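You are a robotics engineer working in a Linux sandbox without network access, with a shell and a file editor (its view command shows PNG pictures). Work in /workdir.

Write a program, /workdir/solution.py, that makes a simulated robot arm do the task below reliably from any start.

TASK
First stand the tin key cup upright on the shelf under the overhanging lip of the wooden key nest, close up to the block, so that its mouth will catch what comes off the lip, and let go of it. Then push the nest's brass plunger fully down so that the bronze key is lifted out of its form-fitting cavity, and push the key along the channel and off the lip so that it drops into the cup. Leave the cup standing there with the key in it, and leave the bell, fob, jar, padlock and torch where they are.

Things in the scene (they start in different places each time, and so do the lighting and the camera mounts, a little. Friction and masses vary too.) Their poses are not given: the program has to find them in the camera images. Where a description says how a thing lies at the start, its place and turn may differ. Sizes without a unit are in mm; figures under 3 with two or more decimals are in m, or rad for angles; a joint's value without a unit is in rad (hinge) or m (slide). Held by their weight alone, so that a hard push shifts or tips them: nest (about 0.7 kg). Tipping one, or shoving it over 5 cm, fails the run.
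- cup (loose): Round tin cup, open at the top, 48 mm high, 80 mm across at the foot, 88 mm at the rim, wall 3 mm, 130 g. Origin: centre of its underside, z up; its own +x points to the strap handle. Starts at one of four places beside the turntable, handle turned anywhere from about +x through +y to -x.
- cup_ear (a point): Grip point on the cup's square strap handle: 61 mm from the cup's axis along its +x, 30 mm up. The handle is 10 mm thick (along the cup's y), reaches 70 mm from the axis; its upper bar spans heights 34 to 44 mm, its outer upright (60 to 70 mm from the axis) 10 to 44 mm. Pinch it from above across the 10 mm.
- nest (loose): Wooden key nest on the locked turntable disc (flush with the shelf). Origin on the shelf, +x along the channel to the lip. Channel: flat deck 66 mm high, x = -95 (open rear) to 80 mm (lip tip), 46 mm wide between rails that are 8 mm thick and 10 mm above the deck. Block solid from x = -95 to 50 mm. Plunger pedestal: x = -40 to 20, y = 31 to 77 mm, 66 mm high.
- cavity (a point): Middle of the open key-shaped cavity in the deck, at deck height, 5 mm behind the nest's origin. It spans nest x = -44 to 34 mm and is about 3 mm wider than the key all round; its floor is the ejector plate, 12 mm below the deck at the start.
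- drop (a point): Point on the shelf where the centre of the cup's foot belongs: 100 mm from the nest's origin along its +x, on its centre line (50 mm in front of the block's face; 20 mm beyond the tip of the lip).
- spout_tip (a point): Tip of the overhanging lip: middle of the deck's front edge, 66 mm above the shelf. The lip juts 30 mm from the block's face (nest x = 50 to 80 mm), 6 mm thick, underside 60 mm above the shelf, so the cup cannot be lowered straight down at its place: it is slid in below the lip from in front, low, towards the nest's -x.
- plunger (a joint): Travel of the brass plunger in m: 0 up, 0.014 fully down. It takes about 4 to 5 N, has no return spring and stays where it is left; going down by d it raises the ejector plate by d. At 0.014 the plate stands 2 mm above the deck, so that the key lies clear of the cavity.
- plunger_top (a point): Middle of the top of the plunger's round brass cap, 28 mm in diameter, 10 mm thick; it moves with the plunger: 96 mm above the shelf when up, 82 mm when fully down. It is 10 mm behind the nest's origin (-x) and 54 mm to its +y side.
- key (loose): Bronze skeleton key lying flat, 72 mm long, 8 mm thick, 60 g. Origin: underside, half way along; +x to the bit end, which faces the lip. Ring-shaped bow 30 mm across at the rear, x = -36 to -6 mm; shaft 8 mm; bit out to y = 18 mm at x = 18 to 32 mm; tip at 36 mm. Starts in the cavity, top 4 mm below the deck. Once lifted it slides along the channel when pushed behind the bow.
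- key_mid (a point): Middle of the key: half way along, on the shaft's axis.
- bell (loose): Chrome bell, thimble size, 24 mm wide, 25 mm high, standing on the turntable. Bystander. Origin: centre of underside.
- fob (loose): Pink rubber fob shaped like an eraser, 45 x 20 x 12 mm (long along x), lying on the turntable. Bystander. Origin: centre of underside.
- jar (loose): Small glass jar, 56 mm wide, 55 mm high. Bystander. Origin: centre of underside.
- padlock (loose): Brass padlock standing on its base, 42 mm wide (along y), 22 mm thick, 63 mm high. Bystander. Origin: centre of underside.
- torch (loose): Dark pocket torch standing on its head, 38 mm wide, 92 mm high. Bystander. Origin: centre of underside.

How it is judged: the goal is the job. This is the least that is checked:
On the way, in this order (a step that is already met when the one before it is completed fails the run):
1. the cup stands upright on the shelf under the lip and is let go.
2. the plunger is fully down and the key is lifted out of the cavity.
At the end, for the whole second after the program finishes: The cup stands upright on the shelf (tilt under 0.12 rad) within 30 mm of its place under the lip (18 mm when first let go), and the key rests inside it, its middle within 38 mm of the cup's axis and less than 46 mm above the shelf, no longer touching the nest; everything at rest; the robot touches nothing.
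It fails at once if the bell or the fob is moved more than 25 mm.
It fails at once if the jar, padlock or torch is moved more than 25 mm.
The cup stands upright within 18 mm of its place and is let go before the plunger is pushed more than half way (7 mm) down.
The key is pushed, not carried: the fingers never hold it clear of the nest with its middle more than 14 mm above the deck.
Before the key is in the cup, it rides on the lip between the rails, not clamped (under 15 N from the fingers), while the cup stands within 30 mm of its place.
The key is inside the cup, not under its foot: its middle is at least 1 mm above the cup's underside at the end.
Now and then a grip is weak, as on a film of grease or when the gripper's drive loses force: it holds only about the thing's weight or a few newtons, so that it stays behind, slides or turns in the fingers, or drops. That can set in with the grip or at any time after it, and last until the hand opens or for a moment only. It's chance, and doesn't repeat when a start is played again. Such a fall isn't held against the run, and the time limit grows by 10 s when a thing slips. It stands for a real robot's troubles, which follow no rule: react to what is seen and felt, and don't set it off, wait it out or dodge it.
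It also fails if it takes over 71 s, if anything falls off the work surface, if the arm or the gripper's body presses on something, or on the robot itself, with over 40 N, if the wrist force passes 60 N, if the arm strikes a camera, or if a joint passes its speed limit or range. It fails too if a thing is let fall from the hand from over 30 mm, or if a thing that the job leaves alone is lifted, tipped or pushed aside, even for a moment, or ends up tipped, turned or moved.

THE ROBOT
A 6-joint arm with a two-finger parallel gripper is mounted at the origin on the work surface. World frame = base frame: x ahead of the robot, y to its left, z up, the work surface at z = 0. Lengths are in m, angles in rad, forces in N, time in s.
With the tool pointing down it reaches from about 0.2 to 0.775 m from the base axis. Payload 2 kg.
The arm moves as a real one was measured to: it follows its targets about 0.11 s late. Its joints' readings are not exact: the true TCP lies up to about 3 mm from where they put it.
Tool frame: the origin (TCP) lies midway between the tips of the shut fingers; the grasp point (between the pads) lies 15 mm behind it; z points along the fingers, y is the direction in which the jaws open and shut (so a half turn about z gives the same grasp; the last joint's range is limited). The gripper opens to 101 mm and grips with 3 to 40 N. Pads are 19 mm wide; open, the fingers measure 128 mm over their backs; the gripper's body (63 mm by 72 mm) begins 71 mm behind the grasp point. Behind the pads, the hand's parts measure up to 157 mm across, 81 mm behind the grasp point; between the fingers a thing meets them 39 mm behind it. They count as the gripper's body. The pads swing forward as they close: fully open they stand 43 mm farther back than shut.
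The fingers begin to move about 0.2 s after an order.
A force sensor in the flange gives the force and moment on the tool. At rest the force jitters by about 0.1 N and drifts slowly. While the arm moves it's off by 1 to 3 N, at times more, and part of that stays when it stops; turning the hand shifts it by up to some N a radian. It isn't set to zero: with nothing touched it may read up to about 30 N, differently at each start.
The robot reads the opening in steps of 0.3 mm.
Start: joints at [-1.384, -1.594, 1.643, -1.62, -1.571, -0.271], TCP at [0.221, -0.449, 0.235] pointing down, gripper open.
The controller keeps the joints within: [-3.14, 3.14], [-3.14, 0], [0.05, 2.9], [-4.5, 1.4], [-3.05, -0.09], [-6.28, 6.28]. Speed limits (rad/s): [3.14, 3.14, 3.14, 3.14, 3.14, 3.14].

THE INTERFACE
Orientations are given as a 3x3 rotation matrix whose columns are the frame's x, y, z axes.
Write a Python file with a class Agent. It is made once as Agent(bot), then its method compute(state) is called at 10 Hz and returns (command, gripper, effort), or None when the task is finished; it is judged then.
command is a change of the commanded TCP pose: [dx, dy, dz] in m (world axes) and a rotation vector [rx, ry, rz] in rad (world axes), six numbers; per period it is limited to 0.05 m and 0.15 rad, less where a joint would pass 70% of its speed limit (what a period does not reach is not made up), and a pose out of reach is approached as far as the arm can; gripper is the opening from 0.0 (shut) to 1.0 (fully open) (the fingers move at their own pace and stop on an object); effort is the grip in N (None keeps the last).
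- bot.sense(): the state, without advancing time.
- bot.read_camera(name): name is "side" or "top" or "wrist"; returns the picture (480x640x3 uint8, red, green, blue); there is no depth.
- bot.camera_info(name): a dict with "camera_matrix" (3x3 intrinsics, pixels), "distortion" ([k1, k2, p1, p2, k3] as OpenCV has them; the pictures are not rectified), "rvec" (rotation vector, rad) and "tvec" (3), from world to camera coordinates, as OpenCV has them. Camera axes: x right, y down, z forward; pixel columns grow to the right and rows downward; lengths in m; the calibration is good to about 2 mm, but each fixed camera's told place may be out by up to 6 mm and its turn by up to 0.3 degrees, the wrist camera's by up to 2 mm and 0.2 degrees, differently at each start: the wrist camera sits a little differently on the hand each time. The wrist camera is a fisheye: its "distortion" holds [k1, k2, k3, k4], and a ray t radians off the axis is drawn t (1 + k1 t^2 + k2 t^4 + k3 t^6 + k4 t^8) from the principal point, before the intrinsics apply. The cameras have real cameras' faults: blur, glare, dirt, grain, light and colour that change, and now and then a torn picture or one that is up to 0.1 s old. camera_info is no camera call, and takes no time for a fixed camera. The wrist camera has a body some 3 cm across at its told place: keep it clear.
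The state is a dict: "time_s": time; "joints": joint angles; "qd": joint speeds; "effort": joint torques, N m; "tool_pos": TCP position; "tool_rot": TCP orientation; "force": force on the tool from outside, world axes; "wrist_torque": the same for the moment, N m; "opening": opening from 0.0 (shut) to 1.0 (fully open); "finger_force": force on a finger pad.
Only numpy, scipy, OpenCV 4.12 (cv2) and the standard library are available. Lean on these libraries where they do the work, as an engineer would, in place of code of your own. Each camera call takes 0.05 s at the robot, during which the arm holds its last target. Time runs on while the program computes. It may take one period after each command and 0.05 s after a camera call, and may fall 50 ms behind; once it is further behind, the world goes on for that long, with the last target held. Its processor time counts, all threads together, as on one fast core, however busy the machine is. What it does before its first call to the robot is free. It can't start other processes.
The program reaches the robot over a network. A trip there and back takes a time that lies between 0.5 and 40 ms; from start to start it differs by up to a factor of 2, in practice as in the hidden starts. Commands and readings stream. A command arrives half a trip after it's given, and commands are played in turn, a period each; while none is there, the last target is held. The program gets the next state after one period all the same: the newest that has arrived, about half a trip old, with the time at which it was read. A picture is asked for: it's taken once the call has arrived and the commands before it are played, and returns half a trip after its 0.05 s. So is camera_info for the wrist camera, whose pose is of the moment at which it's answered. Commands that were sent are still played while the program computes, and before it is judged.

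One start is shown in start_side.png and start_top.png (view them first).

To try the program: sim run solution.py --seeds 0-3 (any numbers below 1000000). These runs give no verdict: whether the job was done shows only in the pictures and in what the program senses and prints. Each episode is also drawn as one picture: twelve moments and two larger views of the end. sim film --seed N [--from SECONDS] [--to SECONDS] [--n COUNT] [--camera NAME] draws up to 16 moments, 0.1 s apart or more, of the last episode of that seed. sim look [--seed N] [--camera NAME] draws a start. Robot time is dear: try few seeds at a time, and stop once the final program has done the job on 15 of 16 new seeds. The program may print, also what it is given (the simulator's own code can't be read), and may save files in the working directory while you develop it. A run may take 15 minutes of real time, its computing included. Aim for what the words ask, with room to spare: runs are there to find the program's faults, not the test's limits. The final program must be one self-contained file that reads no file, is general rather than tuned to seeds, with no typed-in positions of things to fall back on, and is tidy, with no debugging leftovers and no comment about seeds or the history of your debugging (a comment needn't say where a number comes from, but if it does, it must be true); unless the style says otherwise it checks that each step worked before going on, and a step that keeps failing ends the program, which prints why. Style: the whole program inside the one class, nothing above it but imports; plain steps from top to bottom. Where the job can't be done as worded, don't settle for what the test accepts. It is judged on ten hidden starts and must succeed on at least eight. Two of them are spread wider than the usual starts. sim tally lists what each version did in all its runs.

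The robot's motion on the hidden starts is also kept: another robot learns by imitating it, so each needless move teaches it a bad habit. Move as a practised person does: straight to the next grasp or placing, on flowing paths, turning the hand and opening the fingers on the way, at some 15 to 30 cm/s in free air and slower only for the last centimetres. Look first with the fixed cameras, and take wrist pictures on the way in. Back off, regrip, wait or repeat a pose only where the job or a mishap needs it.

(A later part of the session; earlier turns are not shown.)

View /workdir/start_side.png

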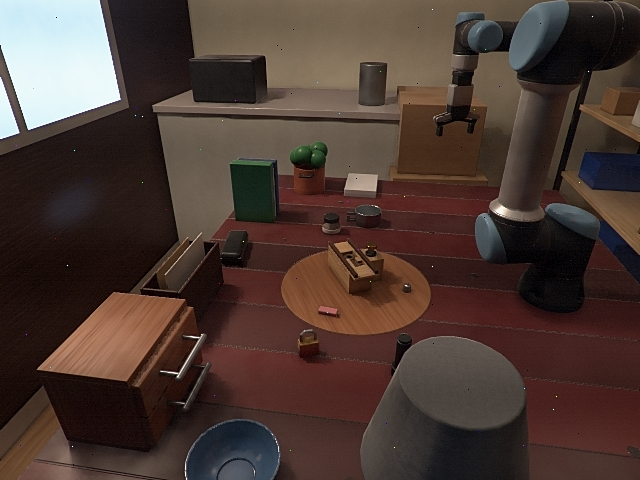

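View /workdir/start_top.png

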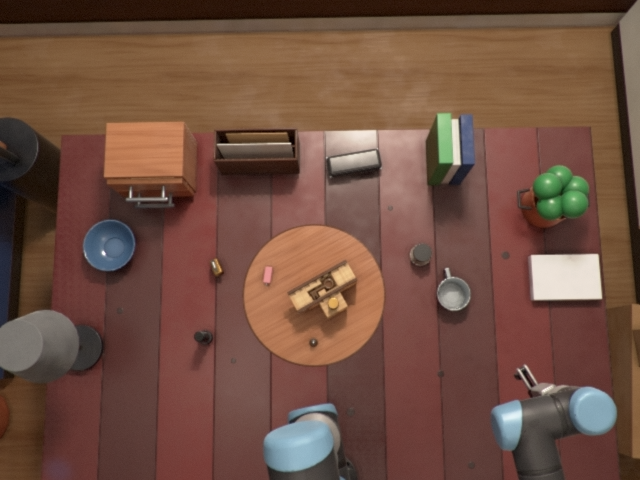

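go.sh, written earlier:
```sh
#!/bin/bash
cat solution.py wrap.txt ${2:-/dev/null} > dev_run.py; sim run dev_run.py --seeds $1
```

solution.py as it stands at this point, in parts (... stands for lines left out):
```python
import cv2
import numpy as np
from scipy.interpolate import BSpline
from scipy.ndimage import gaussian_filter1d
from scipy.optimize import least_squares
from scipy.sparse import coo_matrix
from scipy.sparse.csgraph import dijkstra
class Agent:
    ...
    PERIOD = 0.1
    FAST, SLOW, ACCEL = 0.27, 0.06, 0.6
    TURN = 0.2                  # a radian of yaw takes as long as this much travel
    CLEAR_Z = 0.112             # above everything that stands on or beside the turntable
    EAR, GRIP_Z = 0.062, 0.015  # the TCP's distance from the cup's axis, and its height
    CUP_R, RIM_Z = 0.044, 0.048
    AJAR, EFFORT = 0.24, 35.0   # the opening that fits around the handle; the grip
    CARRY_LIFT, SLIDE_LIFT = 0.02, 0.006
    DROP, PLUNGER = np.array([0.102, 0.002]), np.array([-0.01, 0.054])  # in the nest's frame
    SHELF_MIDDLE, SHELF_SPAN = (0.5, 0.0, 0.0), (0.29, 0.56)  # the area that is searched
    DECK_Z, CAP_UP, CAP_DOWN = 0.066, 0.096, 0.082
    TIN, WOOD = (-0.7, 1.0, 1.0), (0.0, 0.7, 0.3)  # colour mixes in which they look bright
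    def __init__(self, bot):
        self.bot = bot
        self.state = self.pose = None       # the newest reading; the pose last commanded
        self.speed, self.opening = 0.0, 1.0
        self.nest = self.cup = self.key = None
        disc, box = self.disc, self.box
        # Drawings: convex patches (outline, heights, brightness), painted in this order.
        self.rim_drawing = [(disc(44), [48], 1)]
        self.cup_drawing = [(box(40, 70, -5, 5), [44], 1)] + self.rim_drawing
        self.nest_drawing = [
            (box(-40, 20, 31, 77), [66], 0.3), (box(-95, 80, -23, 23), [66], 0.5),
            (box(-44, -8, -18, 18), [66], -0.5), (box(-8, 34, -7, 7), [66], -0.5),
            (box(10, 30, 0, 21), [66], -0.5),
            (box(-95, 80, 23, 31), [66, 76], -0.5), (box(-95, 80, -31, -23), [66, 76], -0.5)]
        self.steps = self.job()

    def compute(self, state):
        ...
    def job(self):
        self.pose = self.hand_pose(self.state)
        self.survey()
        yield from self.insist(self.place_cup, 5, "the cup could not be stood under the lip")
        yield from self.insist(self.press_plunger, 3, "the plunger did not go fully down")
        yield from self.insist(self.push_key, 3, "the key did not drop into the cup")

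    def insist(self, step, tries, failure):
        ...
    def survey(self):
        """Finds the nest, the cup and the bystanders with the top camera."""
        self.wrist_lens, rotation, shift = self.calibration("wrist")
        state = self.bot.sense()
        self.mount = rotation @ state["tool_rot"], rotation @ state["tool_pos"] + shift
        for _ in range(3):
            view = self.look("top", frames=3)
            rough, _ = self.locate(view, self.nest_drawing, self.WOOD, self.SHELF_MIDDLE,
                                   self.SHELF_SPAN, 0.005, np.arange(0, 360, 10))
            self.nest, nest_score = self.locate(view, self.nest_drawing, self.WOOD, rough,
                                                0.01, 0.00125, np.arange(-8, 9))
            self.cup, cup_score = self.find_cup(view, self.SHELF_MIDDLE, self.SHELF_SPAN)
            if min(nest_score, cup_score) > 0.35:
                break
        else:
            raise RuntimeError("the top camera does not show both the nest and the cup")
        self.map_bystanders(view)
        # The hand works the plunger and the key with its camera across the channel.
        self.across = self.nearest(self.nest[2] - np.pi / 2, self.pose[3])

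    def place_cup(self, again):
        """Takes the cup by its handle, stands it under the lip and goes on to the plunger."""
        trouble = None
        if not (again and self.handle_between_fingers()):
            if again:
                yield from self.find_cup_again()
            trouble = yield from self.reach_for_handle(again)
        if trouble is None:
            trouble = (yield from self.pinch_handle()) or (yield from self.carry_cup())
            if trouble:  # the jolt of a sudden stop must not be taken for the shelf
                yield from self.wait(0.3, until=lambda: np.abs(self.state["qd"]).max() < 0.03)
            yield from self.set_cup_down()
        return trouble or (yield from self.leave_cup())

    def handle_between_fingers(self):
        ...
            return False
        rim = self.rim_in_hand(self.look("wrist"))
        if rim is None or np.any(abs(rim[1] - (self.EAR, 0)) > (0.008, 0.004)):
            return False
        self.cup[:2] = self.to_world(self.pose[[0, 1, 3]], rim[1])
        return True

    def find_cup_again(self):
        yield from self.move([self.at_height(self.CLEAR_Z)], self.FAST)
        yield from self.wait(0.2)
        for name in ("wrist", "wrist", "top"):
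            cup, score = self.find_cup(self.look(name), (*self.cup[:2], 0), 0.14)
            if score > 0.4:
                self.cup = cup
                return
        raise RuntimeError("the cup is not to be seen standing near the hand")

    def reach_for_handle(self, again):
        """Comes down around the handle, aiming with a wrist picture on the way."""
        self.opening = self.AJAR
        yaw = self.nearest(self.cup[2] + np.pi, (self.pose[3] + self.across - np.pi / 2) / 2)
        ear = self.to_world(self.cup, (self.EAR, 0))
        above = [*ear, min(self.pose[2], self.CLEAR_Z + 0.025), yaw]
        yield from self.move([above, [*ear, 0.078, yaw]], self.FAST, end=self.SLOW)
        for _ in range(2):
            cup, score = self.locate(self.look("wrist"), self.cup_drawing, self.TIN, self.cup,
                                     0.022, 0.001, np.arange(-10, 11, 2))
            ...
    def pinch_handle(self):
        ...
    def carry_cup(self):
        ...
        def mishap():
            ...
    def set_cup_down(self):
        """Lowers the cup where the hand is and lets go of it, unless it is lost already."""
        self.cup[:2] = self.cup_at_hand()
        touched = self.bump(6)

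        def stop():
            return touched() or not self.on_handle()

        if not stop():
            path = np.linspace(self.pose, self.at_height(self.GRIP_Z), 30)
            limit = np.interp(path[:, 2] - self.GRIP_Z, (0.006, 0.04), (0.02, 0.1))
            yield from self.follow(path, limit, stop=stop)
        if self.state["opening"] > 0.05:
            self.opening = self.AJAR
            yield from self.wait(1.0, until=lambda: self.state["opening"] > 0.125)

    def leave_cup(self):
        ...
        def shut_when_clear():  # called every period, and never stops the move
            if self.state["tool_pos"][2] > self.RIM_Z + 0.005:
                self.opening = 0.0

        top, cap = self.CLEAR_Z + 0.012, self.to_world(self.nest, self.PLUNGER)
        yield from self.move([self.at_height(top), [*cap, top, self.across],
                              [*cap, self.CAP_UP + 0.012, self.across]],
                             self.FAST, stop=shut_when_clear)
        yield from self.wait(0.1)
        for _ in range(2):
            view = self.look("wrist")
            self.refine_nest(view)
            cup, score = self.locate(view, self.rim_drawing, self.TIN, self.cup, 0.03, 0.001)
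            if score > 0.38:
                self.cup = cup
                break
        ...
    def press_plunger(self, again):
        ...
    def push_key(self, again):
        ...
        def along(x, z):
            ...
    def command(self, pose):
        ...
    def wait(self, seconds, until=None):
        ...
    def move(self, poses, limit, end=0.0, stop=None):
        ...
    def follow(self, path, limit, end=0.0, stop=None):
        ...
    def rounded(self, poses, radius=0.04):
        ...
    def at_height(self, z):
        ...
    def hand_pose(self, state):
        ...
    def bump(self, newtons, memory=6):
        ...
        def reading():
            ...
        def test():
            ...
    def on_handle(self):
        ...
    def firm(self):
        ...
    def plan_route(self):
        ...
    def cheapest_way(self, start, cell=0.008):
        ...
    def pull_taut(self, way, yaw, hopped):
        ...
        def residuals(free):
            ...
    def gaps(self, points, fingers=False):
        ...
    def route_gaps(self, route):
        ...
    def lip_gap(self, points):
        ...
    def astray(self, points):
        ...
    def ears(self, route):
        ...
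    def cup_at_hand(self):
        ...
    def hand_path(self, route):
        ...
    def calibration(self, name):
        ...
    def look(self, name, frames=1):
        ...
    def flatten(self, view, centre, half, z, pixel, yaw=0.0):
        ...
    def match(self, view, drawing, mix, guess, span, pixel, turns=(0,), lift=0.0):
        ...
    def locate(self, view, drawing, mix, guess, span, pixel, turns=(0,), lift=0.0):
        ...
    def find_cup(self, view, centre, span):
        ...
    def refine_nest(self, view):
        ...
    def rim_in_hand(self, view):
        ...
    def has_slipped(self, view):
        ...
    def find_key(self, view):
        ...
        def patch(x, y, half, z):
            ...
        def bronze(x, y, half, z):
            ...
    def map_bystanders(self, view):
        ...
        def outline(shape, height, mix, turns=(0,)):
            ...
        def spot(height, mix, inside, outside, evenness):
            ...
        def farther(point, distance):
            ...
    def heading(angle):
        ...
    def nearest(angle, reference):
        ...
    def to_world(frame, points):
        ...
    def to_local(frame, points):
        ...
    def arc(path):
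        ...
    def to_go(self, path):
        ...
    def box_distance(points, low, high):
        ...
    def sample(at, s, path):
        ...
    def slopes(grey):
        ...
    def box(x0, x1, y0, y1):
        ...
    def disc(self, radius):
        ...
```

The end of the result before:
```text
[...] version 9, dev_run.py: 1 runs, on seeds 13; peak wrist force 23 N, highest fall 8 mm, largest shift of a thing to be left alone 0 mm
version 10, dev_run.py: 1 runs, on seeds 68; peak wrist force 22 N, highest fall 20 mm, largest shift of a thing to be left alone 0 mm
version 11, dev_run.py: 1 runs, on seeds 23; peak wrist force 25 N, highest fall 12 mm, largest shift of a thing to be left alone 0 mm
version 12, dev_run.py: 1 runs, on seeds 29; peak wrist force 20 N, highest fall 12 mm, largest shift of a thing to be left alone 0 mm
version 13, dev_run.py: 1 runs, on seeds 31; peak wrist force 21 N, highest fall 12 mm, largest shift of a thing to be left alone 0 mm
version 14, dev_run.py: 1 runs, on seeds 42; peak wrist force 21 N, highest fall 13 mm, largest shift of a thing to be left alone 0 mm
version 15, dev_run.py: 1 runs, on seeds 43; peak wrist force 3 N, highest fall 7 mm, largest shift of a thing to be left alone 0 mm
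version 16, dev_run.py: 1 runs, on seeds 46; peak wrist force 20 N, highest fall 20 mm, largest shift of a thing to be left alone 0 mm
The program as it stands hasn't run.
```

```bash
cd /workdir && sed -n 264,476p solution.py; cat x1.txt; echo ----; cat x2.txt; cat show.py off.py
```

```text
                return trouble
        low, over = self.DECK_Z + 0.005, max(self.CAP_DOWN + 0.012, self.pose[2])
        yield from self.move([self.at_height(over + self.z_error), along(-0.068, over),
                              along(-0.068, low + 0.008)], 0.16, end=self.SLOW)
        if again and self.key == "caught on the lip":
            finish = [along(0.045, low), along(0.055, low - 0.002), along(0.085, low - 0.002)]
        else:
            finish = [along(0.04, low), along(0.07, low + 0.012)]
        above_cup = along(0.1, self.CLEAR_Z)
        sweep = self.rounded([self.pose, along(-0.068, low), *finish, above_cup], 0.008)
        if not (yield from self.follow(sweep, 0.08, stop=self.bump(10))):
            yield from self.move([self.at_height(self.CLEAR_Z), above_cup], 0.15)
        yield from self.wait(0.2)
        self.key = self.find_key(self.look("wrist"))
        if self.key != "in the cup":
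            yield from self.wait(0.3)
            self.key = self.find_key(self.look("wrist"))
        if self.key in ("still in the cavity", "caught on the lip"):
            return f"the key is {self.key}"
        print(f"Done: the key is {self.key}.")
        return None

    # ------------------------------------------------------------------ motion

    def command(self, pose):
        step, self.pose = pose - self.pose, np.array(pose)
        return [*step[:3], 0.0, 0.0, step[3]], self.opening, self.EFFORT

    def wait(self, seconds, until=None):
        self.speed, self.state = 0.0, self.bot.sense()
        for _ in range(round(seconds / self.PERIOD)):
            if until and until():
                return
            yield self.command(self.pose)

    def move(self, poses, limit, end=0.0, stop=None):
        return (yield from self.follow(self.rounded([self.pose, *poses]), limit, end, stop))

    def follow(self, path, limit, end=0.0, stop=None):
        """Runs along a dense path within a speed limit; False if stop() cut it short."""
        scaled = path * (1, 1, 1, self.TURN)
        s = self.arc(scaled)
        if s[-1] < 1e-4:
            return True
        grid = np.linspace(0, s[-1], int(s[-1] / 0.002) + 4)
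        tangent = np.gradient(self.sample(grid, s, scaled), grid, axis=0)
        bend = np.linalg.norm(np.gradient(tangent, grid, axis=0), axis=1)
        v2 = np.minimum(np.interp(grid, s, limit * np.ones(len(s))) ** 2,
                        2 * self.ACCEL / (bend + 1e-6))
        v2[0], v2[-1] = self.speed ** 2, end ** 2
        gain = 2 * self.ACCEL * grid
        v2 = np.minimum.accumulate(v2 - gain) + gain
        v2 = np.minimum.accumulate((v2 + gain)[::-1])[::-1] - gain
        v = np.sqrt(v2.clip(0))
        t = np.r_[0, np.cumsum(2 * np.diff(grid) / (v[1:] + v[:-1]))]
        ticks = np.linspace(0, t[-1], int(np.ceil(t[-1] / self.PERIOD)) + 1)[1:]
        for pose in self.sample(np.interp(ticks, t, grid), s, path):
            yield self.command(pose)
            if stop and stop():
                self.speed = 0.0
                return False
        self.speed = v[-1]
        return True

    def rounded(self, poses, radius=0.04):
        """A dense path through the poses, with its corners rounded off."""
        poses = np.array(poses, float)
        u = np.linspace(0, 1, 16)[:, None]
        path = [poses[:1]]
        for before, corner, after in zip(poses, poses[1:], poses[2:]):
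            a, b = (corner + (other - corner)
                    * min(0.5, radius / (np.linalg.norm((other - corner)[:3]) + 1e-9))
                    for other in (before, after))
            path.append((1 - u) ** 2 * a + 2 * u * (1 - u) * corner + u ** 2 * b)
        return np.vstack(path + [poses[-1:]])

    def at_height(self, z):
        return np.array([*self.pose[:2], z, self.pose[3]])

    def hand_pose(self, state):
        rotation = state["tool_rot"]
        return np.array([*state["tool_pos"], np.arctan2(rotation[1][0], rotation[0][0])])

    def bump(self, newtons, memory=6):
        """A test of whether the force has changed by so much within the last few periods."""
        def reading():
            return np.r_[self.state["force"], self.pose[3]]

        def test():
            change = reading() - np.median(past[-memory:], axis=0)
            past.append(reading())
            drift = 20 * abs(change[3])  # turning the hand shifts the sensor's zero
            return np.linalg.norm(change[:3]) > newtons + drift

        past = [reading()]
        return test

    def on_handle(self):
        return 0.06 < self.state["opening"] < 0.14

    def firm(self):
        return self.state["finger_force"] > self.EFFORT / 3

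    # ------------------------------------------------------------------ the cup's route

    def plan_route(self):
        """The cup's way to its place, as rows of (x, y, lift, hand's yaw) in the nest's frame.

        It stays low and goes round what stands in the way, rising only where it can't.
        """
        start = np.r_[self.to_local(self.nest, self.cup_at_hand()), self.pose[3] - self.nest[2]]
        self.base = self.to_local(self.nest, np.zeros(2))
        # The clutter at the back is not mapped, so the cup goes no farther out than it must.
        ends = np.vstack([start[:2], self.ears(start[None]), self.DROP])
        self.outermost = np.linalg.norm(ends - self.base, axis=1).max() + 0.02
        way = self.cheapest_way(start[:2])
        hopped = np.r_[self.gaps(way)[:, :-2].min(0) < -0.002, False, False]
        route = self.pull_taut(way, start[2], hopped)

        s = self.arc(route[:, :2])
        heights = np.r_[self.bystanders[:, 3], 0, 0]
        tight = self.route_gaps(route) < np.where(hopped | (heights < 0.03), 0.012, 0.004)
        need = np.maximum((tight * (heights + 0.012)).max(1), self.map_in_doubt * self.CLEAR_Z)
        lift = np.maximum((need - 0.7 * abs(s - s[:, None])).max(1),
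                          np.interp(s[-1] - s, (0.04, 0.12), (self.SLIDE_LIFT, self.CARRY_LIFT)))
        headroom = self.SLIDE_LIFT + 6 * (self.lip_gap(route[:, :2]) - 0.005).clip(0)
        return np.c_[route[:, :2], gaussian_filter1d(np.minimum(lift, headroom), 1.5), route[:, 2]]

    def cheapest_way(self, start, cell=0.008):
        """A search over a grid, which settles on which side each thing is passed, or above."""
        low, high = np.minimum(start, (-0.2, -0.15)) - 0.1, np.maximum(start, (0.2, 0.2)) + 0.1
        grid = np.stack(np.meshgrid(*map(np.arange, low, high, (cell, cell))), axis=-1)
        points = grid.reshape(-1, 2)
        gaps = self.gaps(points)
        things, nest = gaps[:, :-2], gaps[:, -2:].min(1)
        hop = ((things < 0.012) * (3 + 40 * self.bystanders[:, 3])).max(1)
        no_headroom = (things.min(1) < 0.006) & (self.lip_gap(points) < 0.015)
        far_side = (points @ self.base < 0) & (abs(points @ (self.base[1], -self.base[0])) < 0.01)
        cost = (1 + 2 * (1 - gaps.min(1) / 0.025).clip(0, 1) ** 2 + hop
                + 100 * ((nest < 0.003) | no_headroom | far_side) + 1000 * self.astray(points))
        index = np.arange(len(points)).reshape(grid.shape[:2])
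        a = np.tile(index[1:-1, 1:-1].ravel(), 4)
        b = np.ravel([index[1:-1, 2:], index[2:, 1:-1], index[2:, 2:], index[2:, :-2]])
        weight = (cost[a] + cost[b]) * np.linalg.norm(points[a] - points[b], axis=1)
        first, last = (np.linalg.norm(points - p, axis=1).argmin() for p in (start, self.DROP))
        _, towards = dijkstra(coo_matrix((weight, (a, b)), (len(points),) * 2), directed=False,
                              indices=last, return_predecessors=True)
        nodes = [first]
        while nodes[-1] != last:
            nodes.append(towards[nodes[-1]])
        return np.vstack([start, points[nodes], self.DROP])

    def pull_taut(self, way, yaw, hopped):
        """A smooth, short route of (x, y, yaw) near the way, with the handle turned clear too."""
        s = self.arc(way)
        count = 5 + int(s[-1] / 0.1)
        knots = np.r_[0, 0, 0, np.linspace(0, 1, count - 2), 1, 1, 1]
        along = np.convolve(knots[1:-1], np.ones(3) / 3, "valid")
        basis = BSpline(knots, np.eye(count), 3)(np.linspace(0, 1, 10 * count))
        margin = np.r_[np.full(len(self.bystanders), 0.025), 0.012, 0.02]
        start, across = np.r_[way[0], yaw], self.across - self.nest[2]

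        def residuals(free):
            control = np.vstack([start, free.reshape(-1, 3)])
            route, end = basis @ control, control[-1]
            slope = np.diff(control * (1, 1, 0.1), axis=0) / np.diff(along)[:, None] / count
            gaps = self.route_gaps(route)
            # The cup must be past what it hops over, and down again, before it reaches the lip.
            no_landing = np.minimum(0.014 - gaps.T[hopped], 0.018 - self.lip_gap(route[:, :2]))
            return np.concatenate([
                0.3 * slope.ravel(), 0.5 * np.diff(slope, axis=0).ravel(),
                2 * (margin - gaps).clip(0)[:, ~hopped].ravel(), 5 * no_landing.clip(0).ravel(),
                2 * self.astray(route[:, :2]), 2 * self.astray(self.ears(route)),
                (4, 10) * (end[:2] - self.DROP),
                2 * (control[-2, :2] - end[:2] - (0.025, 0)),  # come in from the front
                [0.02 * (end[2] - across)]])                   # leave little to turn afterwards

        lower, upper = np.full((count - 1, 3), -np.inf), np.full((count - 1, 3), np.inf)
        lower[-1], upper[-1] = (0.098, -0.008, across - 2.7), (0.103, 0.008, across - 0.1)
        least_turn = np.clip(yaw, across - 2.0, across - 0.8)
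        turnings = (least_turn, 1), (least_turn, 3), (across - 0.4, 1), (across - 2.5, 1)
        places, fits = self.sample(along * s[-1], s, way), []
        for end_yaw, delay in turnings:  # tried until one leaves ample room
            guess = np.c_[places, yaw + along ** delay * (end_yaw - yaw)]
            fits.append(least_squares(
                residuals, guess[1:].ravel(), bounds=(lower.ravel(), upper.ravel()),
                x_scale=np.tile((1, 1, 10), count - 1), max_nfev=20, ftol=0.005))
            control = np.vstack([start, min(fits, key=lambda fit: fit.cost).x.reshape(-1, 3)])
            if (self.route_gaps(basis @ control) > 0.6 * margin).all():
                break
        return BSpline(knots, control, 3)(np.linspace(0, 1, 400))

    def gaps(self, points, fingers=False):
        """Room that the cup, or the fingers, has to each bystander, the block and the pedestal."""
        x, y, radius, height = self.bystanders.T
        front = 0.08 if fingers else 0.05  # only the cup passes under the lip
        distances = np.c_[np.hypot(points[:, :1] - x, points[:, 1:] - y) - radius,
                          self.box_distance(points, (-0.095, -0.031), (front, 0.031)),
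                          self.box_distance(points, (-0.04, 0.0), (0.02, 0.077))]
        if fingers:  # their links are wider than their pads, which matters beside tall things
            return distances - np.interp(np.r_[height, 1, 1], (0.05, 0.075), (0.021, 0.035))
        return distances - self.CUP_R

    def route_gaps(self, route):
        return np.minimum(self.gaps(route[:, :2]), self.gaps(self.ears(route), fingers=True))

    def lip_gap(self, points):
        return self.box_distance(points, (0.05, -0.031), (0.08, 0.031)) - self.CUP_R

    def astray(self, points):
        """How far the points lie too near to the arm's base, or too far out."""
        reach = np.linalg.norm(points - self.base, axis=1)
        return (0.3 - reach).clip(0) + (reach - self.outermost).clip(0)
    def push_key(self, attempt):
        z = self.DECK_Z + 0.0045 + self.z_error
        over = self.CAP_DOWN + 0.012 + self.z_error
        start = self.to_world(self.nest, self.BEHIND_KEY)
        P=lambda x:[*self.to_world(self.nest, (x, 0)),z,self.across]
        yield from self.move([self.at_height(over), [*start, over, self.across],[*start, z, self.across]], 0.15)
        yield from self.wait(0.2); self.look('wrist')
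        yield from self.move([P(.022)], 0.08)
        for x in np.arange(.026,.079,.004):
            yield from self.move([P(x)], 0.03); yield from self.wait(0.1); self.look('wrist')
        yield from self.move([self.at_height(self.CLEAR_Z)], 0.15)
----
    RISE = 0.030
import pickle,sys,numpy as np,cv2
np.set_printoptions(precision=3,suppress=True,linewidth=200)
rows=[]
for k in sys.argv[2:]:
    d=pickle.load(open('logs/%03d.pkl'%int(k),'rb')); print('== log',k)
    if 'n' in sys.argv[1]:
        for n in d['N']: print(' ',round(n[0],2),*n[1:])
    if 't' in sys.argv[1]:
        R=d['T'][0][0]['tool_rot']; f0=R.T@d['T'][0][0]['force']; m0=R.T@d['T'][0][0]['wrist_torque']; last=None
        for st,p,o,nm in d['T']:
            R=st['tool_rot']; v=0 if last is None else np.linalg.norm(st['tool_pos']-last['tool_pos'])/(st['time_s']-last['time_s']); last=st
            print(f"{st['time_s']:.2f} cz {p[2]*1e3:.1f} z {st['tool_pos'][2]*1e3:.1f} v {v*100:.0f} F",(R.T@st['force']-f0).round(1),f"My {(R.T@st['wrist_torque']-m0)[1]:.2f} o {st['opening']:.3f} ff {st['finger_force']:.0f}",nm)
    W=[v['picture'][60:330,190:450,::-1].copy() for v in d['V'] if v['name']=='wrist']
    for w,v in zip(W,[v for v in d['V'] if v['name']=='wrist']): cv2.putText(w,f"{k} {v['who']} {v['t']:.1f}",(2,12),0,.4,(0,255,0),1)
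    while len(W)%7: W.append(W[0]*0)
    rows+=[np.hstack(W[i:i+7]) for i in range(0,len(W),7)]
cv2.imwrite('m0.png',np.vstack(rows))
import pickle,sys,time,cv2,numpy as np
cv2.setNumThreads(1)
from solution import Agent
np.set_printoptions(precision=3,suppress=True,linewidth=170)
d=pickle.load(open('data/p_0.pkl','rb'))
class Bot:
    def __init__(s,img): s.img=img
    def sense(s): return d['st']
    def camera_info(s,n): return d[n+'_i']
    def read_camera(s,n): return s.img
def mk(s):
    a=Agent(Bot(cv2.imread(f'looks/top_{s}.png')[...,::-1].copy())); a.state=d['st']; a.pose=a.hand_pose(d['st']); return a
if __name__=='__main__':
  NC=pickle.load(open('nc.pkl','rb')); TH=pickle.load(open('things.pkl','rb')); o=[]
  S=eval(sys.argv[1])
  for s in S:
    a=mk(s); t=time.time(); a.survey(); t1=time.time()
    yaw=a.nearest(a.cup[2]+np.pi,(a.pose[3]+a.across-np.pi/2)/2); a.pose=np.array([*a.to_world(a.cup,(a.EAR,0)),.015,yaw])
    r=a.plan_route(); t2=time.time(); g=a.route_gaps(r)
    msg=''
    H=np.r_[a.bystanders[:,3],1,1]; e3=np.maximum(g,r[:,2:3]-H); msg+=' 3Dgap %.0f lip %.0f'%(e3[:,:-2].min()*1e3,np.maximum(a.lip_gap(r[:,:2]),.012-r[:,2]).min()*1e3)
    if s<80:
        e=np.r_[(a.nest[:2]-NC[s][0][1:3])*1e3,np.degrees(a.nearest(a.nest[2]-NC[s][0][3],0)),(a.cup[:2]-NC[s][1][1:3])*1e3,np.degrees(a.nearest(a.cup[2]-NC[s][1][3],0))]
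        if abs(e).max()>4.5: msg+=f' POSE {e}'
        for b,(k,v) in zip(a.bystanders,TH[s].items()):
            e=np.linalg.norm(a.to_world(a.nest,b[:2])-v[0])
            if e>.006: msg+=f' {k} {e:.3f}'
    print(s,f'{t1-t:.2f} {t2-t1:.2f}',len(a.bystanders),"gap",(g[:,:-2].min()*1e3).round(),(g[:,-2:].min()*1e3).round(),'end',(r[-1,:2]*1e3).round(),'lift',(r[:,2].max()*1e3).round(),'DOUBT' if a.map_in_doubt else '',msg)
    v=a.flatten(a.look('top'),(.5,0),(112,195),.04,.0025)[...,::-1].astype(np.uint8).copy(); px=lambda p:np.int32(np.round((a.to_world(a.nest,p)-(.5,0))/.0025+(112,195)))
    for b in a.bystanders: cv2.circle(v,px(b[:2]),int(b[2]/.0025),(0,255,255),1)
    for q,e in list(zip(r,a.ears(r)))[::30]:
        c=(0,255,0) if q[2]<.021 else (0,0,255); cv2.circle(v,px(q[:2]),17,c,1); cv2.line(v,px(q[:2]),px(e),(255,255,255),1)
    cv2.putText(v,str(s),(5,20),0,.6,(0,255,0),2); o.append(v)
  while len(o)%8: o.append(o[0]*0)
  cv2.imwrite('m0.png',np.vstack([np.hstack(o[i:i+8]) for i in range(0,len(o),8)]))
```

```bash
cd /workdir && sim --help; sim tally --help | head -20; sim tally | head -20; cat > lc.py <<'E'
import pickle,numpy as np,cv2,time
from solution import Agent
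a=Agent(None)
for k in range(20,32):
    d=pickle.load(open('logs/%03d.pkl'%k,'rb'))
    for v in d['V']:
        v['model']=cv2.fisheye if v['name']=='wrist' else cv2
        if v['who']=='find_cup_again' and v['name']=='wrist':
            for span in (.14,.25):
                t=time.time(); c,s=a.find_cup(v,(*v['cup'][:2],0),span)
                print(k,round(v['t'],1),span,v['cup'].round(3),c.round(3),round(s,2),round(time.time()-t,2))
E
OMP_NUM_THREADS=1 python3 lc.py
```

```text
usage: sim [-h] {run,look,film,tally} ...

positional arguments:
  {run,look,film,tally}

options:
  -h, --help            show this help message and exit
usage: sim tally [-h] [program]

positional arguments:
  program

options:
  -h, --help  show this help message and exit
versions 1-4: 8 runs
version 5, dev_run.py: 6 runs, on seeds 2-7; peak wrist force 31 N, highest fall 15 mm, largest shift of a thing to be left alone 0 mm
version 6, dev_run.py: 8 runs, on seeds 11,15,17,27,30,68,71,101; peak wrist force 26 N, highest fall 24 mm, largest shift of a thing to be left alone 0 mm
version 7, dev_run.py: 3 runs, on seeds 1,7,13; peak wrist force 23 N, highest fall 10 mm, largest shift of a thing to be left alone 0 mm
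version 8, dev_run.py: 4 runs, on seeds 19-20,22,68; peak wrist force 24 N, highest fall 13 mm, largest shift of a thing to be left alone 0 mm
version 9, dev_run.py: 1 runs, on seeds 13; peak wrist force 23 N, highest fall 8 mm, largest shift of a thing to be left alone 0 mm
version 10, dev_run.py: 1 runs, on seeds 68; peak wrist force 22 N, highest fall 20 mm, largest shift of a thing to be left alone 0 mm
version 11, dev_run.py: 1 runs, on seeds 23; peak wrist force 25 N, highest fall 12 mm, largest shift of a thing to be left alone 0 mm
version 12, dev_run.py: 1 runs, on seeds 29; peak wrist force 20 N, highest fall 12 mm, largest shift of a thing to be left alone 0 mm
version 13, dev_run.py: 1 runs, on seeds 31; peak wrist force 21 N, highest fall 12 mm, largest shift of a thing to be left alone 0 mm
version 14, dev_run.py: 1 runs, on seeds 42; peak wrist force 21 N, highest fall 13 mm, largest shift of a thing to be left alone 0 mm
version 15, dev_run.py: 1 runs, on seeds 43; peak wrist force 3 N, highest fall 7 mm, largest shift of a thing to be left alone 0 mm
version 16, dev_run.py: 1 runs, on seeds 46; peak wrist force 20 N, highest fall 20 mm, largest shift of a thing to be left alone 0 mm
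The program as it stands hasn't run.
29 6.8 0.14 [ 0.403 -0.149  1.187] [ 0.404 -0.143  1.71 ] 0.82 0.04
29 6.8 0.25 [ 0.403 -0.149  1.187] [ 0.404 -0.143  1.71 ] 0.82 0.04
30 7.3 0.14 [0.368 0.05  2.094] [0.319 0.144 4.328] 0.38 0.04
30 7.3 0.25 [0.368 0.05  2.094] [ 0.402 -0.107  2.304] 0.84 0.04
30 7.4 0.14 [0.368 0.05  2.094] [0.319 0.144 4.328] 0.38 0.04
30 7.4 0.25 [0.368 0.05  2.094] [ 0.402 -0.108  2.269] 0.85 0.04
30 15.9 0.14 [0.293 0.133 5.585] [0.179 0.232 5.201] 0.39 0.04
30 15.9 0.25 [0.293 0.133 5.585] [ 0.398 -0.106  2.269] 0.66 0.04
30 16.0 0.14 [0.293 0.133 5.585] [0.176 0.231 5.236] 0.34 0.04
30 16.0 0.25 [0.293 0.133 5.585] [ 0.398 -0.106  2.269] 0.66 0.04
30 24.8 0.14 [0.334 0.154 3.072] [0.465 0.125 0.838] 0.26 0.04
30 24.8 0.25 [0.334 0.154 3.072] [0.465 0.125 0.838] 0.26 0.04
30 24.9 0.14 [0.334 0.154 3.072] [0.462 0.123 4.573] 0.28 0.04
30 24.9 0.25 [0.334 0.154 3.072] [0.462 0.123 4.573] 0.28 0.04
30 31.2 0.14 [0.238 0.245 3.281] [0.195 0.249 3.875] 0.31 0.04
30 31.2 0.25 [0.238 0.245 3.281] [0.05  0.038 4.433] 0.35 0.04
30 31.3 0.14 [0.238 0.245 3.281] [0.195 0.248 0.628] 0.3 0.04
30 31.3 0.25 [0.238 0.245 3.281] [0.05  0.039 4.433] 0.34 0.04
31 14.7 0.14 [ 0.579 -0.008  5.271] [ 0.439 -0.058  5.341] 0.31 0.04
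31 14.7 0.25 [ 0.579 -0.008  5.271] [ 0.4   -0.056  3.491] 0.4 0.04
31 14.8 0.14 [ 0.579 -0.008  5.271] [ 0.44  -0.058  3.072] 0.31 0.04
31 14.8 0.25 [ 0.579 -0.008  5.271] [ 0.401 -0.055  2.688] 0.38 0.04
```

```bash
cd /workdir && python3 show.py n 31 29
```

View /workdir/m0.png

```text
== log 31
  0.28 survey score 0.54 moved [  95. -130.] 100.0
  0.33 survey score 0.57 moved [-1.2 -1.3] -3.0
  0.33 find_cup score 0.83 moved [ 42.5 312.5] 0.0
  0.33 find_cup score 0.87 moved [0. 0.] 300.0
  0.38 find_cup score 0.85 moved [ 0. -1.] 0.0
  4.93 reach_for_handle score 0.87 moved [-3.  3.] 2.0
  6.02 in hand (np.float64(2.7), array([60.1, -1.2]))
  6.6 in hand (np.float64(2.9), array([60.3,  1.1]))
  9.98 in hand (np.float64(5.1), array([60.6, -0.3]))
  9.98 refine_nest score 0.56 moved [ 5.  -1.3] 0.0
  14.28 refine_nest score 0.51 moved [-2.5  2.5] 0.0
  14.28 leave_cup score 0.53 moved [-1.  1.] 0.0
  14.28 cup in nest [119.4  -0.5]
  14.76 find_cup score 0.59 moved [-140.  -50.] 0.0
  14.76 find_cup score 0.41 moved [-2.  2.] 306.0
  14.76 find_cup score 0.31 moved [ 2. -2.] 0.0
  14.84 find_cup score 0.59 moved [-140.  -50.] 0.0
  14.84 find_cup score 0.40 moved [-2.  0.] 174.0
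  14.89 find_cup score 0.31 moved [3. 0.] 2.0
  14.98 find_cup score 0.68 moved [ 0.  -2.5] 0.0
  14.98 find_cup score 0.62 moved [0. 0.] 138.0
  14.98 find_cup score 0.62 moved [ 0. -2.] 0.0
  16.57 reach_for_handle score 0.59 moved [1. 3.] 0.0
  17.65 in hand (np.float64(7.4), array([57.8,  0.2]))
  18.14 in hand (np.float64(7.6), array([57.8,  1.6]))
  18.43 in hand (np.float64(7.4), array([57.9,  1.7]))
  18.43 refine_nest score 0.61 moved [ 1.2 -2.5] 0.0
  22.51 refine_nest score 0.53 moved [-1.2  2.5] 0.0
  22.51 leave_cup score 0.47 moved [-2.  3.] 0.0
  22.51 cup in nest [100.   -0.2]
== log 29
  0.29 survey score 0.59 moved [ 115. -120.] 100.0
  0.36 survey score 0.48 moved [-1.2  1.3] 1.0
  0.36 find_cup score 0.80 moved [ -32.5 -335. ] 0.0
  0.36 find_cup score 0.84 moved [-2.  0.] 66.0
  0.41 find_cup score 0.83 moved [ 1. -1.] 2.0
  2.56 reach_for_handle score 0.86 moved [-2.  3.] 0.0
  3.66 in hand (np.float64(3.0), array([61.1, -0.4]))
  4.26 in hand (np.float64(3.2), array([61.6,  0.9]))
  6.85 find_cup score 0.76 moved [2.5 7.5] 0.0
  6.85 find_cup score 0.77 moved [-2. -2.] 96.0
  6.85 find_cup score 0.82 moved [1. 1.] 2.0
  7.44 reach_for_handle score 0.81 moved [0. 0.] -2.0
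  8.53 in hand (np.float64(3.3), array([62., -0.]))
  9.13 in hand (np.float64(3.3), array([62.1,  1. ]))
  11.33 in hand (np.float64(3.2), array([62.7,  1.2]))
  11.33 refine_nest score 0.39 moved [-1.2  2.5] 1.0
  14.72 refine_nest score 0.48 moved [-1.2 -1.3] 0.0
  14.72 leave_cup score 0.62 moved [1. 1.] 0.0
  14.72 cup in nest [103.7   0.4]
```

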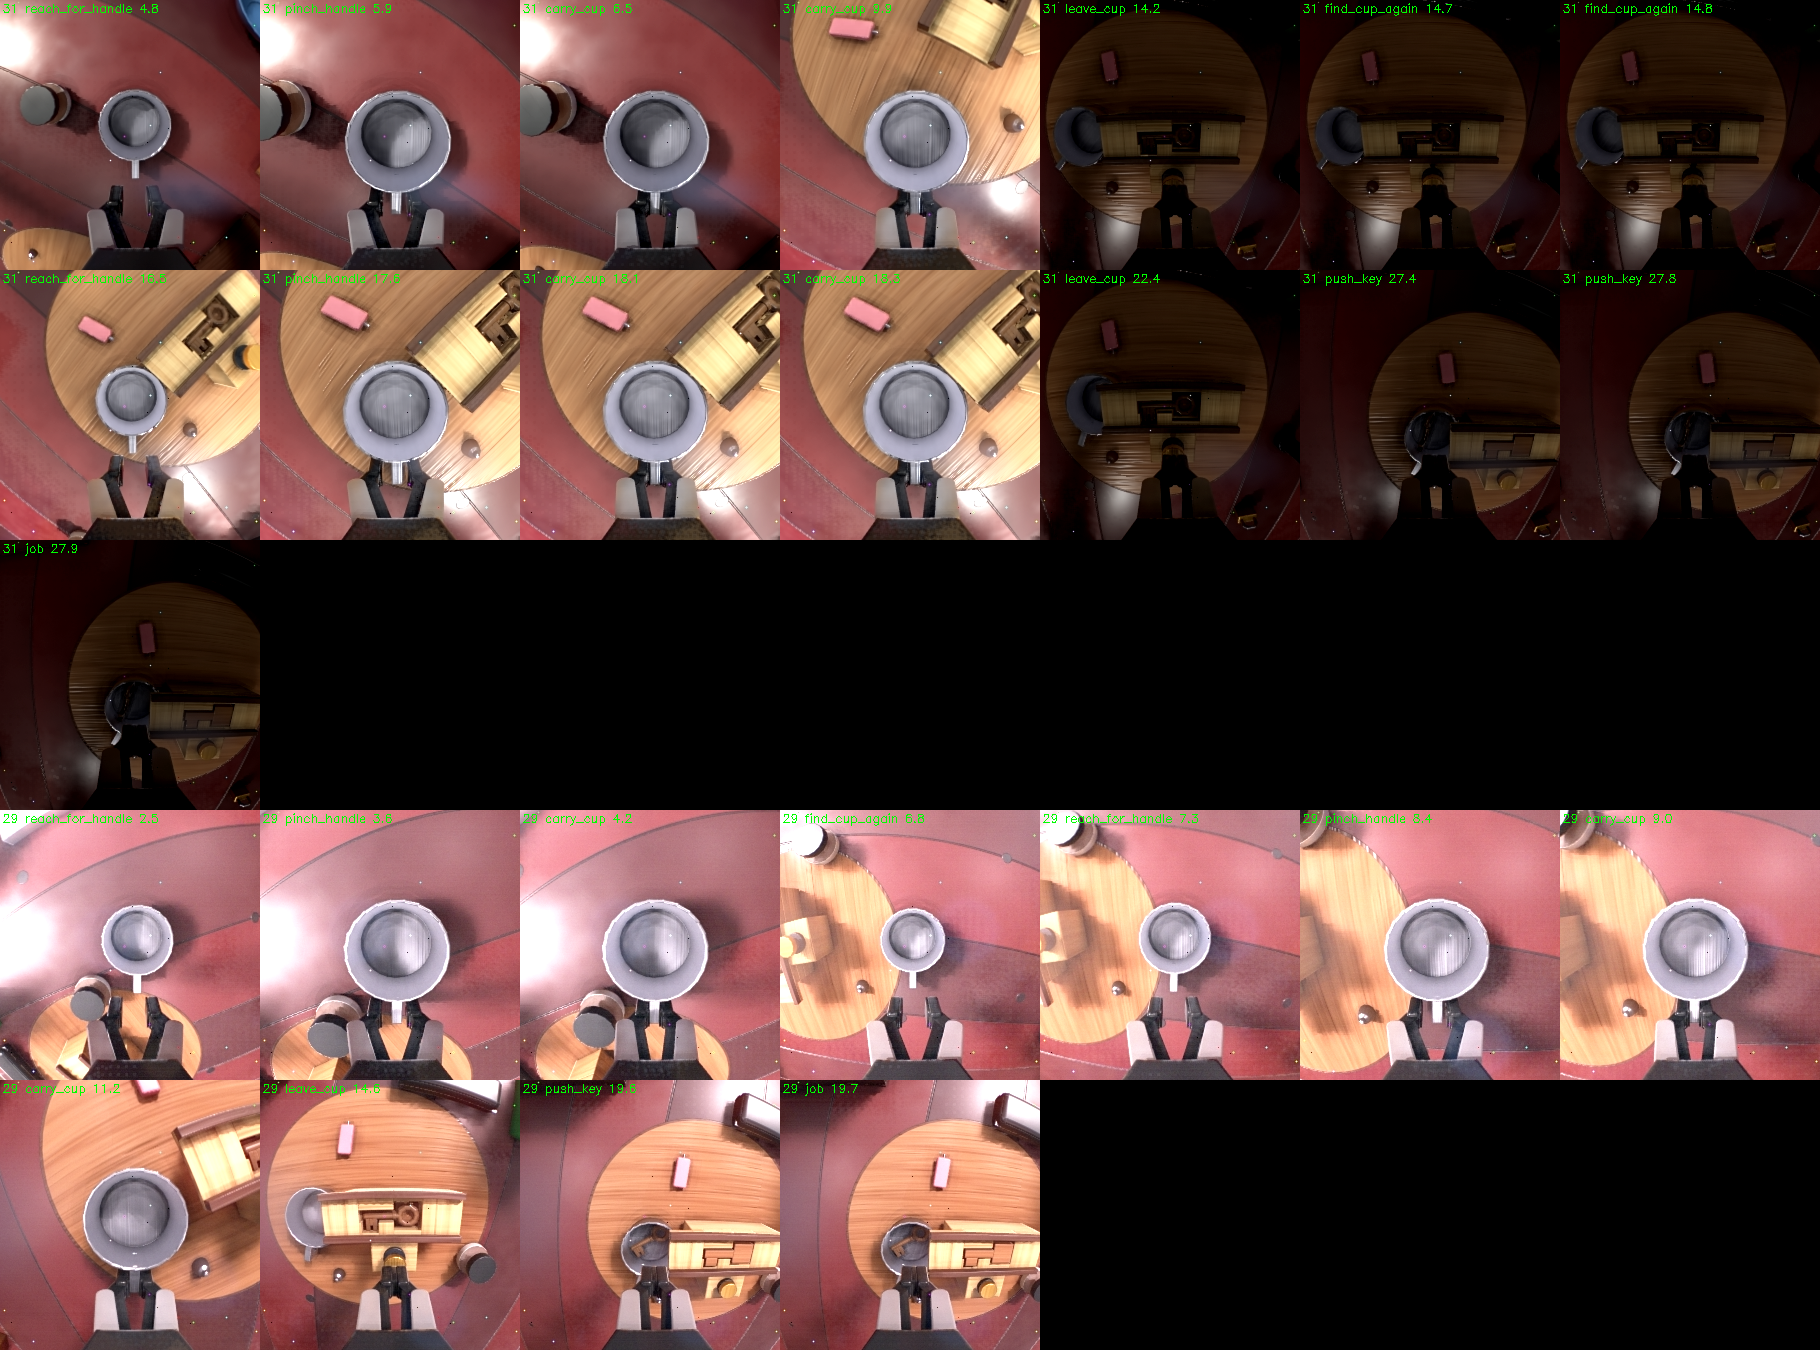

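```bash
cd /workdir && python3 - <<'E'
s=open('solution.py').read()
def rep(a,b):
    global s
    assert s.count(a)==1,a
    s=s.replace(a,b)
rep('''        self.nest = self.cup = self.key = None
''','''        self.nest = self.cup = self.key = None
        self.cup_in_doubt = False           # whether the hand has been at it since it was seen
''')
rep('''        self.pose = self.hand_pose(self.state)
        self.survey()''','''        self.pose = self.home = self.hand_pose(self.state)
        self.survey()''')
rep("min(nest_score, cup_score) > 0.35","min(nest_score, cup_score) > 0.28")
rep('''        if not (again and self.handle_between_fingers()):
            if again:
                yield from self.find_cup_again()
            trouble = yield from self.reach_for_handle(again)
''','''        if not (self.cup_in_doubt and self.handle_between_fingers()):
            if self.cup_in_doubt:
                yield from self.find_cup_again()
            trouble = yield from self.reach_for_handle(again)
        self.cup_in_doubt = True
''')
rep('''    def find_cup_again(self):
        yield from self.move([self.at_height(self.CLEAR_Z)], self.FAST)
        yield from self.wait(0.2)
        for name in ("wrist", "wrist", "top"):
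            cup, score = self.find_cup(self.look(name), (*self.cup[:2], 0), 0.14)
            if score > 0.4:
                self.cup = cup
                return
        raise RuntimeError("the cup is not to be seen standing near the hand")
''','''    def find_cup_again(self):
        """Looks around the hand or else, with the arm out of the way, over the whole shelf."""
        near = ("wrist", (*self.cup[:2], 0), 0.25)
        everywhere = ("top", self.SHELF_MIDDLE, self.SHELF_SPAN)
        for way, (name, centre, span) in (([self.at_height(self.CLEAR_Z)], near),
                                          ([self.at_height(self.home[2]), self.home], everywhere)):
            yield from self.move(way, self.FAST)
            yield from self.wait(0.2)
            for _ in range(2):
                cup, score = self.find_cup(self.look(name), centre, span)
                if score > 0.52:
                    self.cup = cup
                    return
        raise RuntimeError("the cup is not to be seen standing anywhere")
''')
rep("        self.cup[:2] = self.cup_at_hand()\n","        self.cup = np.r_[self.cup_at_hand(), self.pose[3] + np.pi]\n")
rep('''            if score > 0.38:
                self.cup = cup
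''','''            if score > 0.38:
                self.cup, self.cup_in_doubt = cup, False
''')
open('solution.py','w').write(s)
E
cat > x3.txt <<'E'
    t0=None
    def carry_cup(s):
        if s.t0 is None: s.t0=s.state['time_s']
        return (yield from super().carry_cup())
    def age(s): return -1 if s.t0 is None else s.state['time_s']-s.t0
    def on_handle(s): return 1.4<s.age()<2.4 or super().on_handle()
    def firm(s): return 1.4<s.age()<2.4 or super().firm()
    def command(s,pose):
        c,o,e=super().command(pose)
        return c,(0.3 if 1.4<s.age()<1.85 else o),e
E
./go.sh 43 x3.txt; python3 show.py n 32; python3 ver.py 32
```

```text
seed 43: ran (25.32 s, 0.21 s of it while the program computed)
  peaks (forces smoothed over 0.04 s; joint_speed as a share of its limit): {'wrist_N': 20.86, 'joint_speed': 0.33}
  printed:
    6.4 s: the grip gave way, or the cup met something, on the way to the lip
    The rim can't be made out; going by where the cup was let go.
    Done: the key is in the cup.
    job ended at 21.0
    log 32
seed 43 drawn, picture: /workdir/pics/film_38_43.png
1 run
== log 32
  0.29 survey score 0.52 moved [ 50. -25.] 110.0
  0.35 survey score 0.56 moved [ 0.  -1.3] 0.0
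  0.35 find_cup score 0.82 moved [  20.  -322.5] 0.0
  0.35 find_cup score 0.87 moved [0. 0.] 120.0
  0.4 find_cup score 0.86 moved [-1.  0.] 0.0
  2.44 reach_for_handle score 0.87 moved [ 1. -4.] 0.0
  3.54 in hand (np.float64(3.0), array([61.5, -0.9]))
  4.14 in hand (np.float64(3.0), array([61.1,  0.5]))
  7.53 find_cup score 0.78 moved [  12.5 -172.5] 0.0
  7.53 find_cup score 0.83 moved [2. 0.] 132.0
  7.58 find_cup score 0.85 moved [-1. -1.] -2.0
  8.88 reach_for_handle score 0.68 moved [ 0. -1.] 0.0
  9.97 in hand (np.float64(3.7), array([62.,  0.]))
  10.57 in hand (np.float64(3.9), array([62.,  0.]))
  12.57 in hand (np.float64(4.5), array([61.8,  2. ]))
  12.57 refine_nest score 0.51 moved [2.5 1.3] -1.0
  15.96 refine_nest score 0.51 moved [-2.5  1.3] 0.0
  15.96 leave_cup score 0.34 moved [-1.  2.] 0.0
  15.96 cup in nest [101.1   0.9]
  16.05 refine_nest score 0.51 moved [0. 0.] 0.0
  16.05 leave_cup score 0.35 moved [-1.  2.] 0.0
  16.05 cup in nest [101.1   0.9]
32 moved ['0.0(0.95)', '0.0(1.00)', '0.0(1.00)', '0.5(0.99)', '0.5(0.92)'] nest [ 1.  -1.  -0.5] cup [102.9   2.2] minff 0 lift 20
```

```bash
cd /workdir && sim tally | tail -3; sim film --seed 43 --from 19.3 --to 20.8 --n 16 --camera side; cat > ff.py <<'E'
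import pickle,sys,numpy as np
from solution import Agent
for k in range(8,33):
    d=pickle.load(open('logs/%03d.pkl'%k,'rb'))
    z=[(st['tool_pos'][2]*1e3) for st,p,o,nm in d['T'] if 'set_cup' in nm and o>0]
    print(k,np.round(z[:1],1), np.round(z[-1:],1))
E
python3 ff.py
```

```text
version 16, dev_run.py: 1 runs, on seeds 46; peak wrist force 20 N, highest fall 20 mm, largest shift of a thing to be left alone 0 mm
version 17, dev_run.py: 1 runs, on seeds 43; peak wrist force 21 N, highest fall 15 mm, largest shift of a thing to be left alone 0 mm
The program as it stands hasn't run.
picture: /workdir/pics/part_1_43.png
8 [] []
9 [16.4] [15.1]
10 [16.3] [15.]
11 [16.4] [15.1]
12 [16.2] [15.1]
13 [16.4] [15.1]
14 [16.4] [15.1]
15 [16.3] [15.2]
16 [16.3] [15.1]
17 [16.4] [15.3]
18 [16.4] [15.2]
19 [16.9] [15.7]
20 [16.3] [15.4]
21 [16.4] [15.1]
22 [16.4] [15.2]
23 [16.3] [15.1]
24 [16.4] [15.4]
25 [16.3] [15.1]
26 [16.6] [15.]
27 [16.9] [15.2]
28 [16.9] [16.8]
29 [35.] [15.4]
30 [] []
31 [16.3] [15.2]
32 [16.5] [15.2]
```

View /workdir/pics/part_1_43.png

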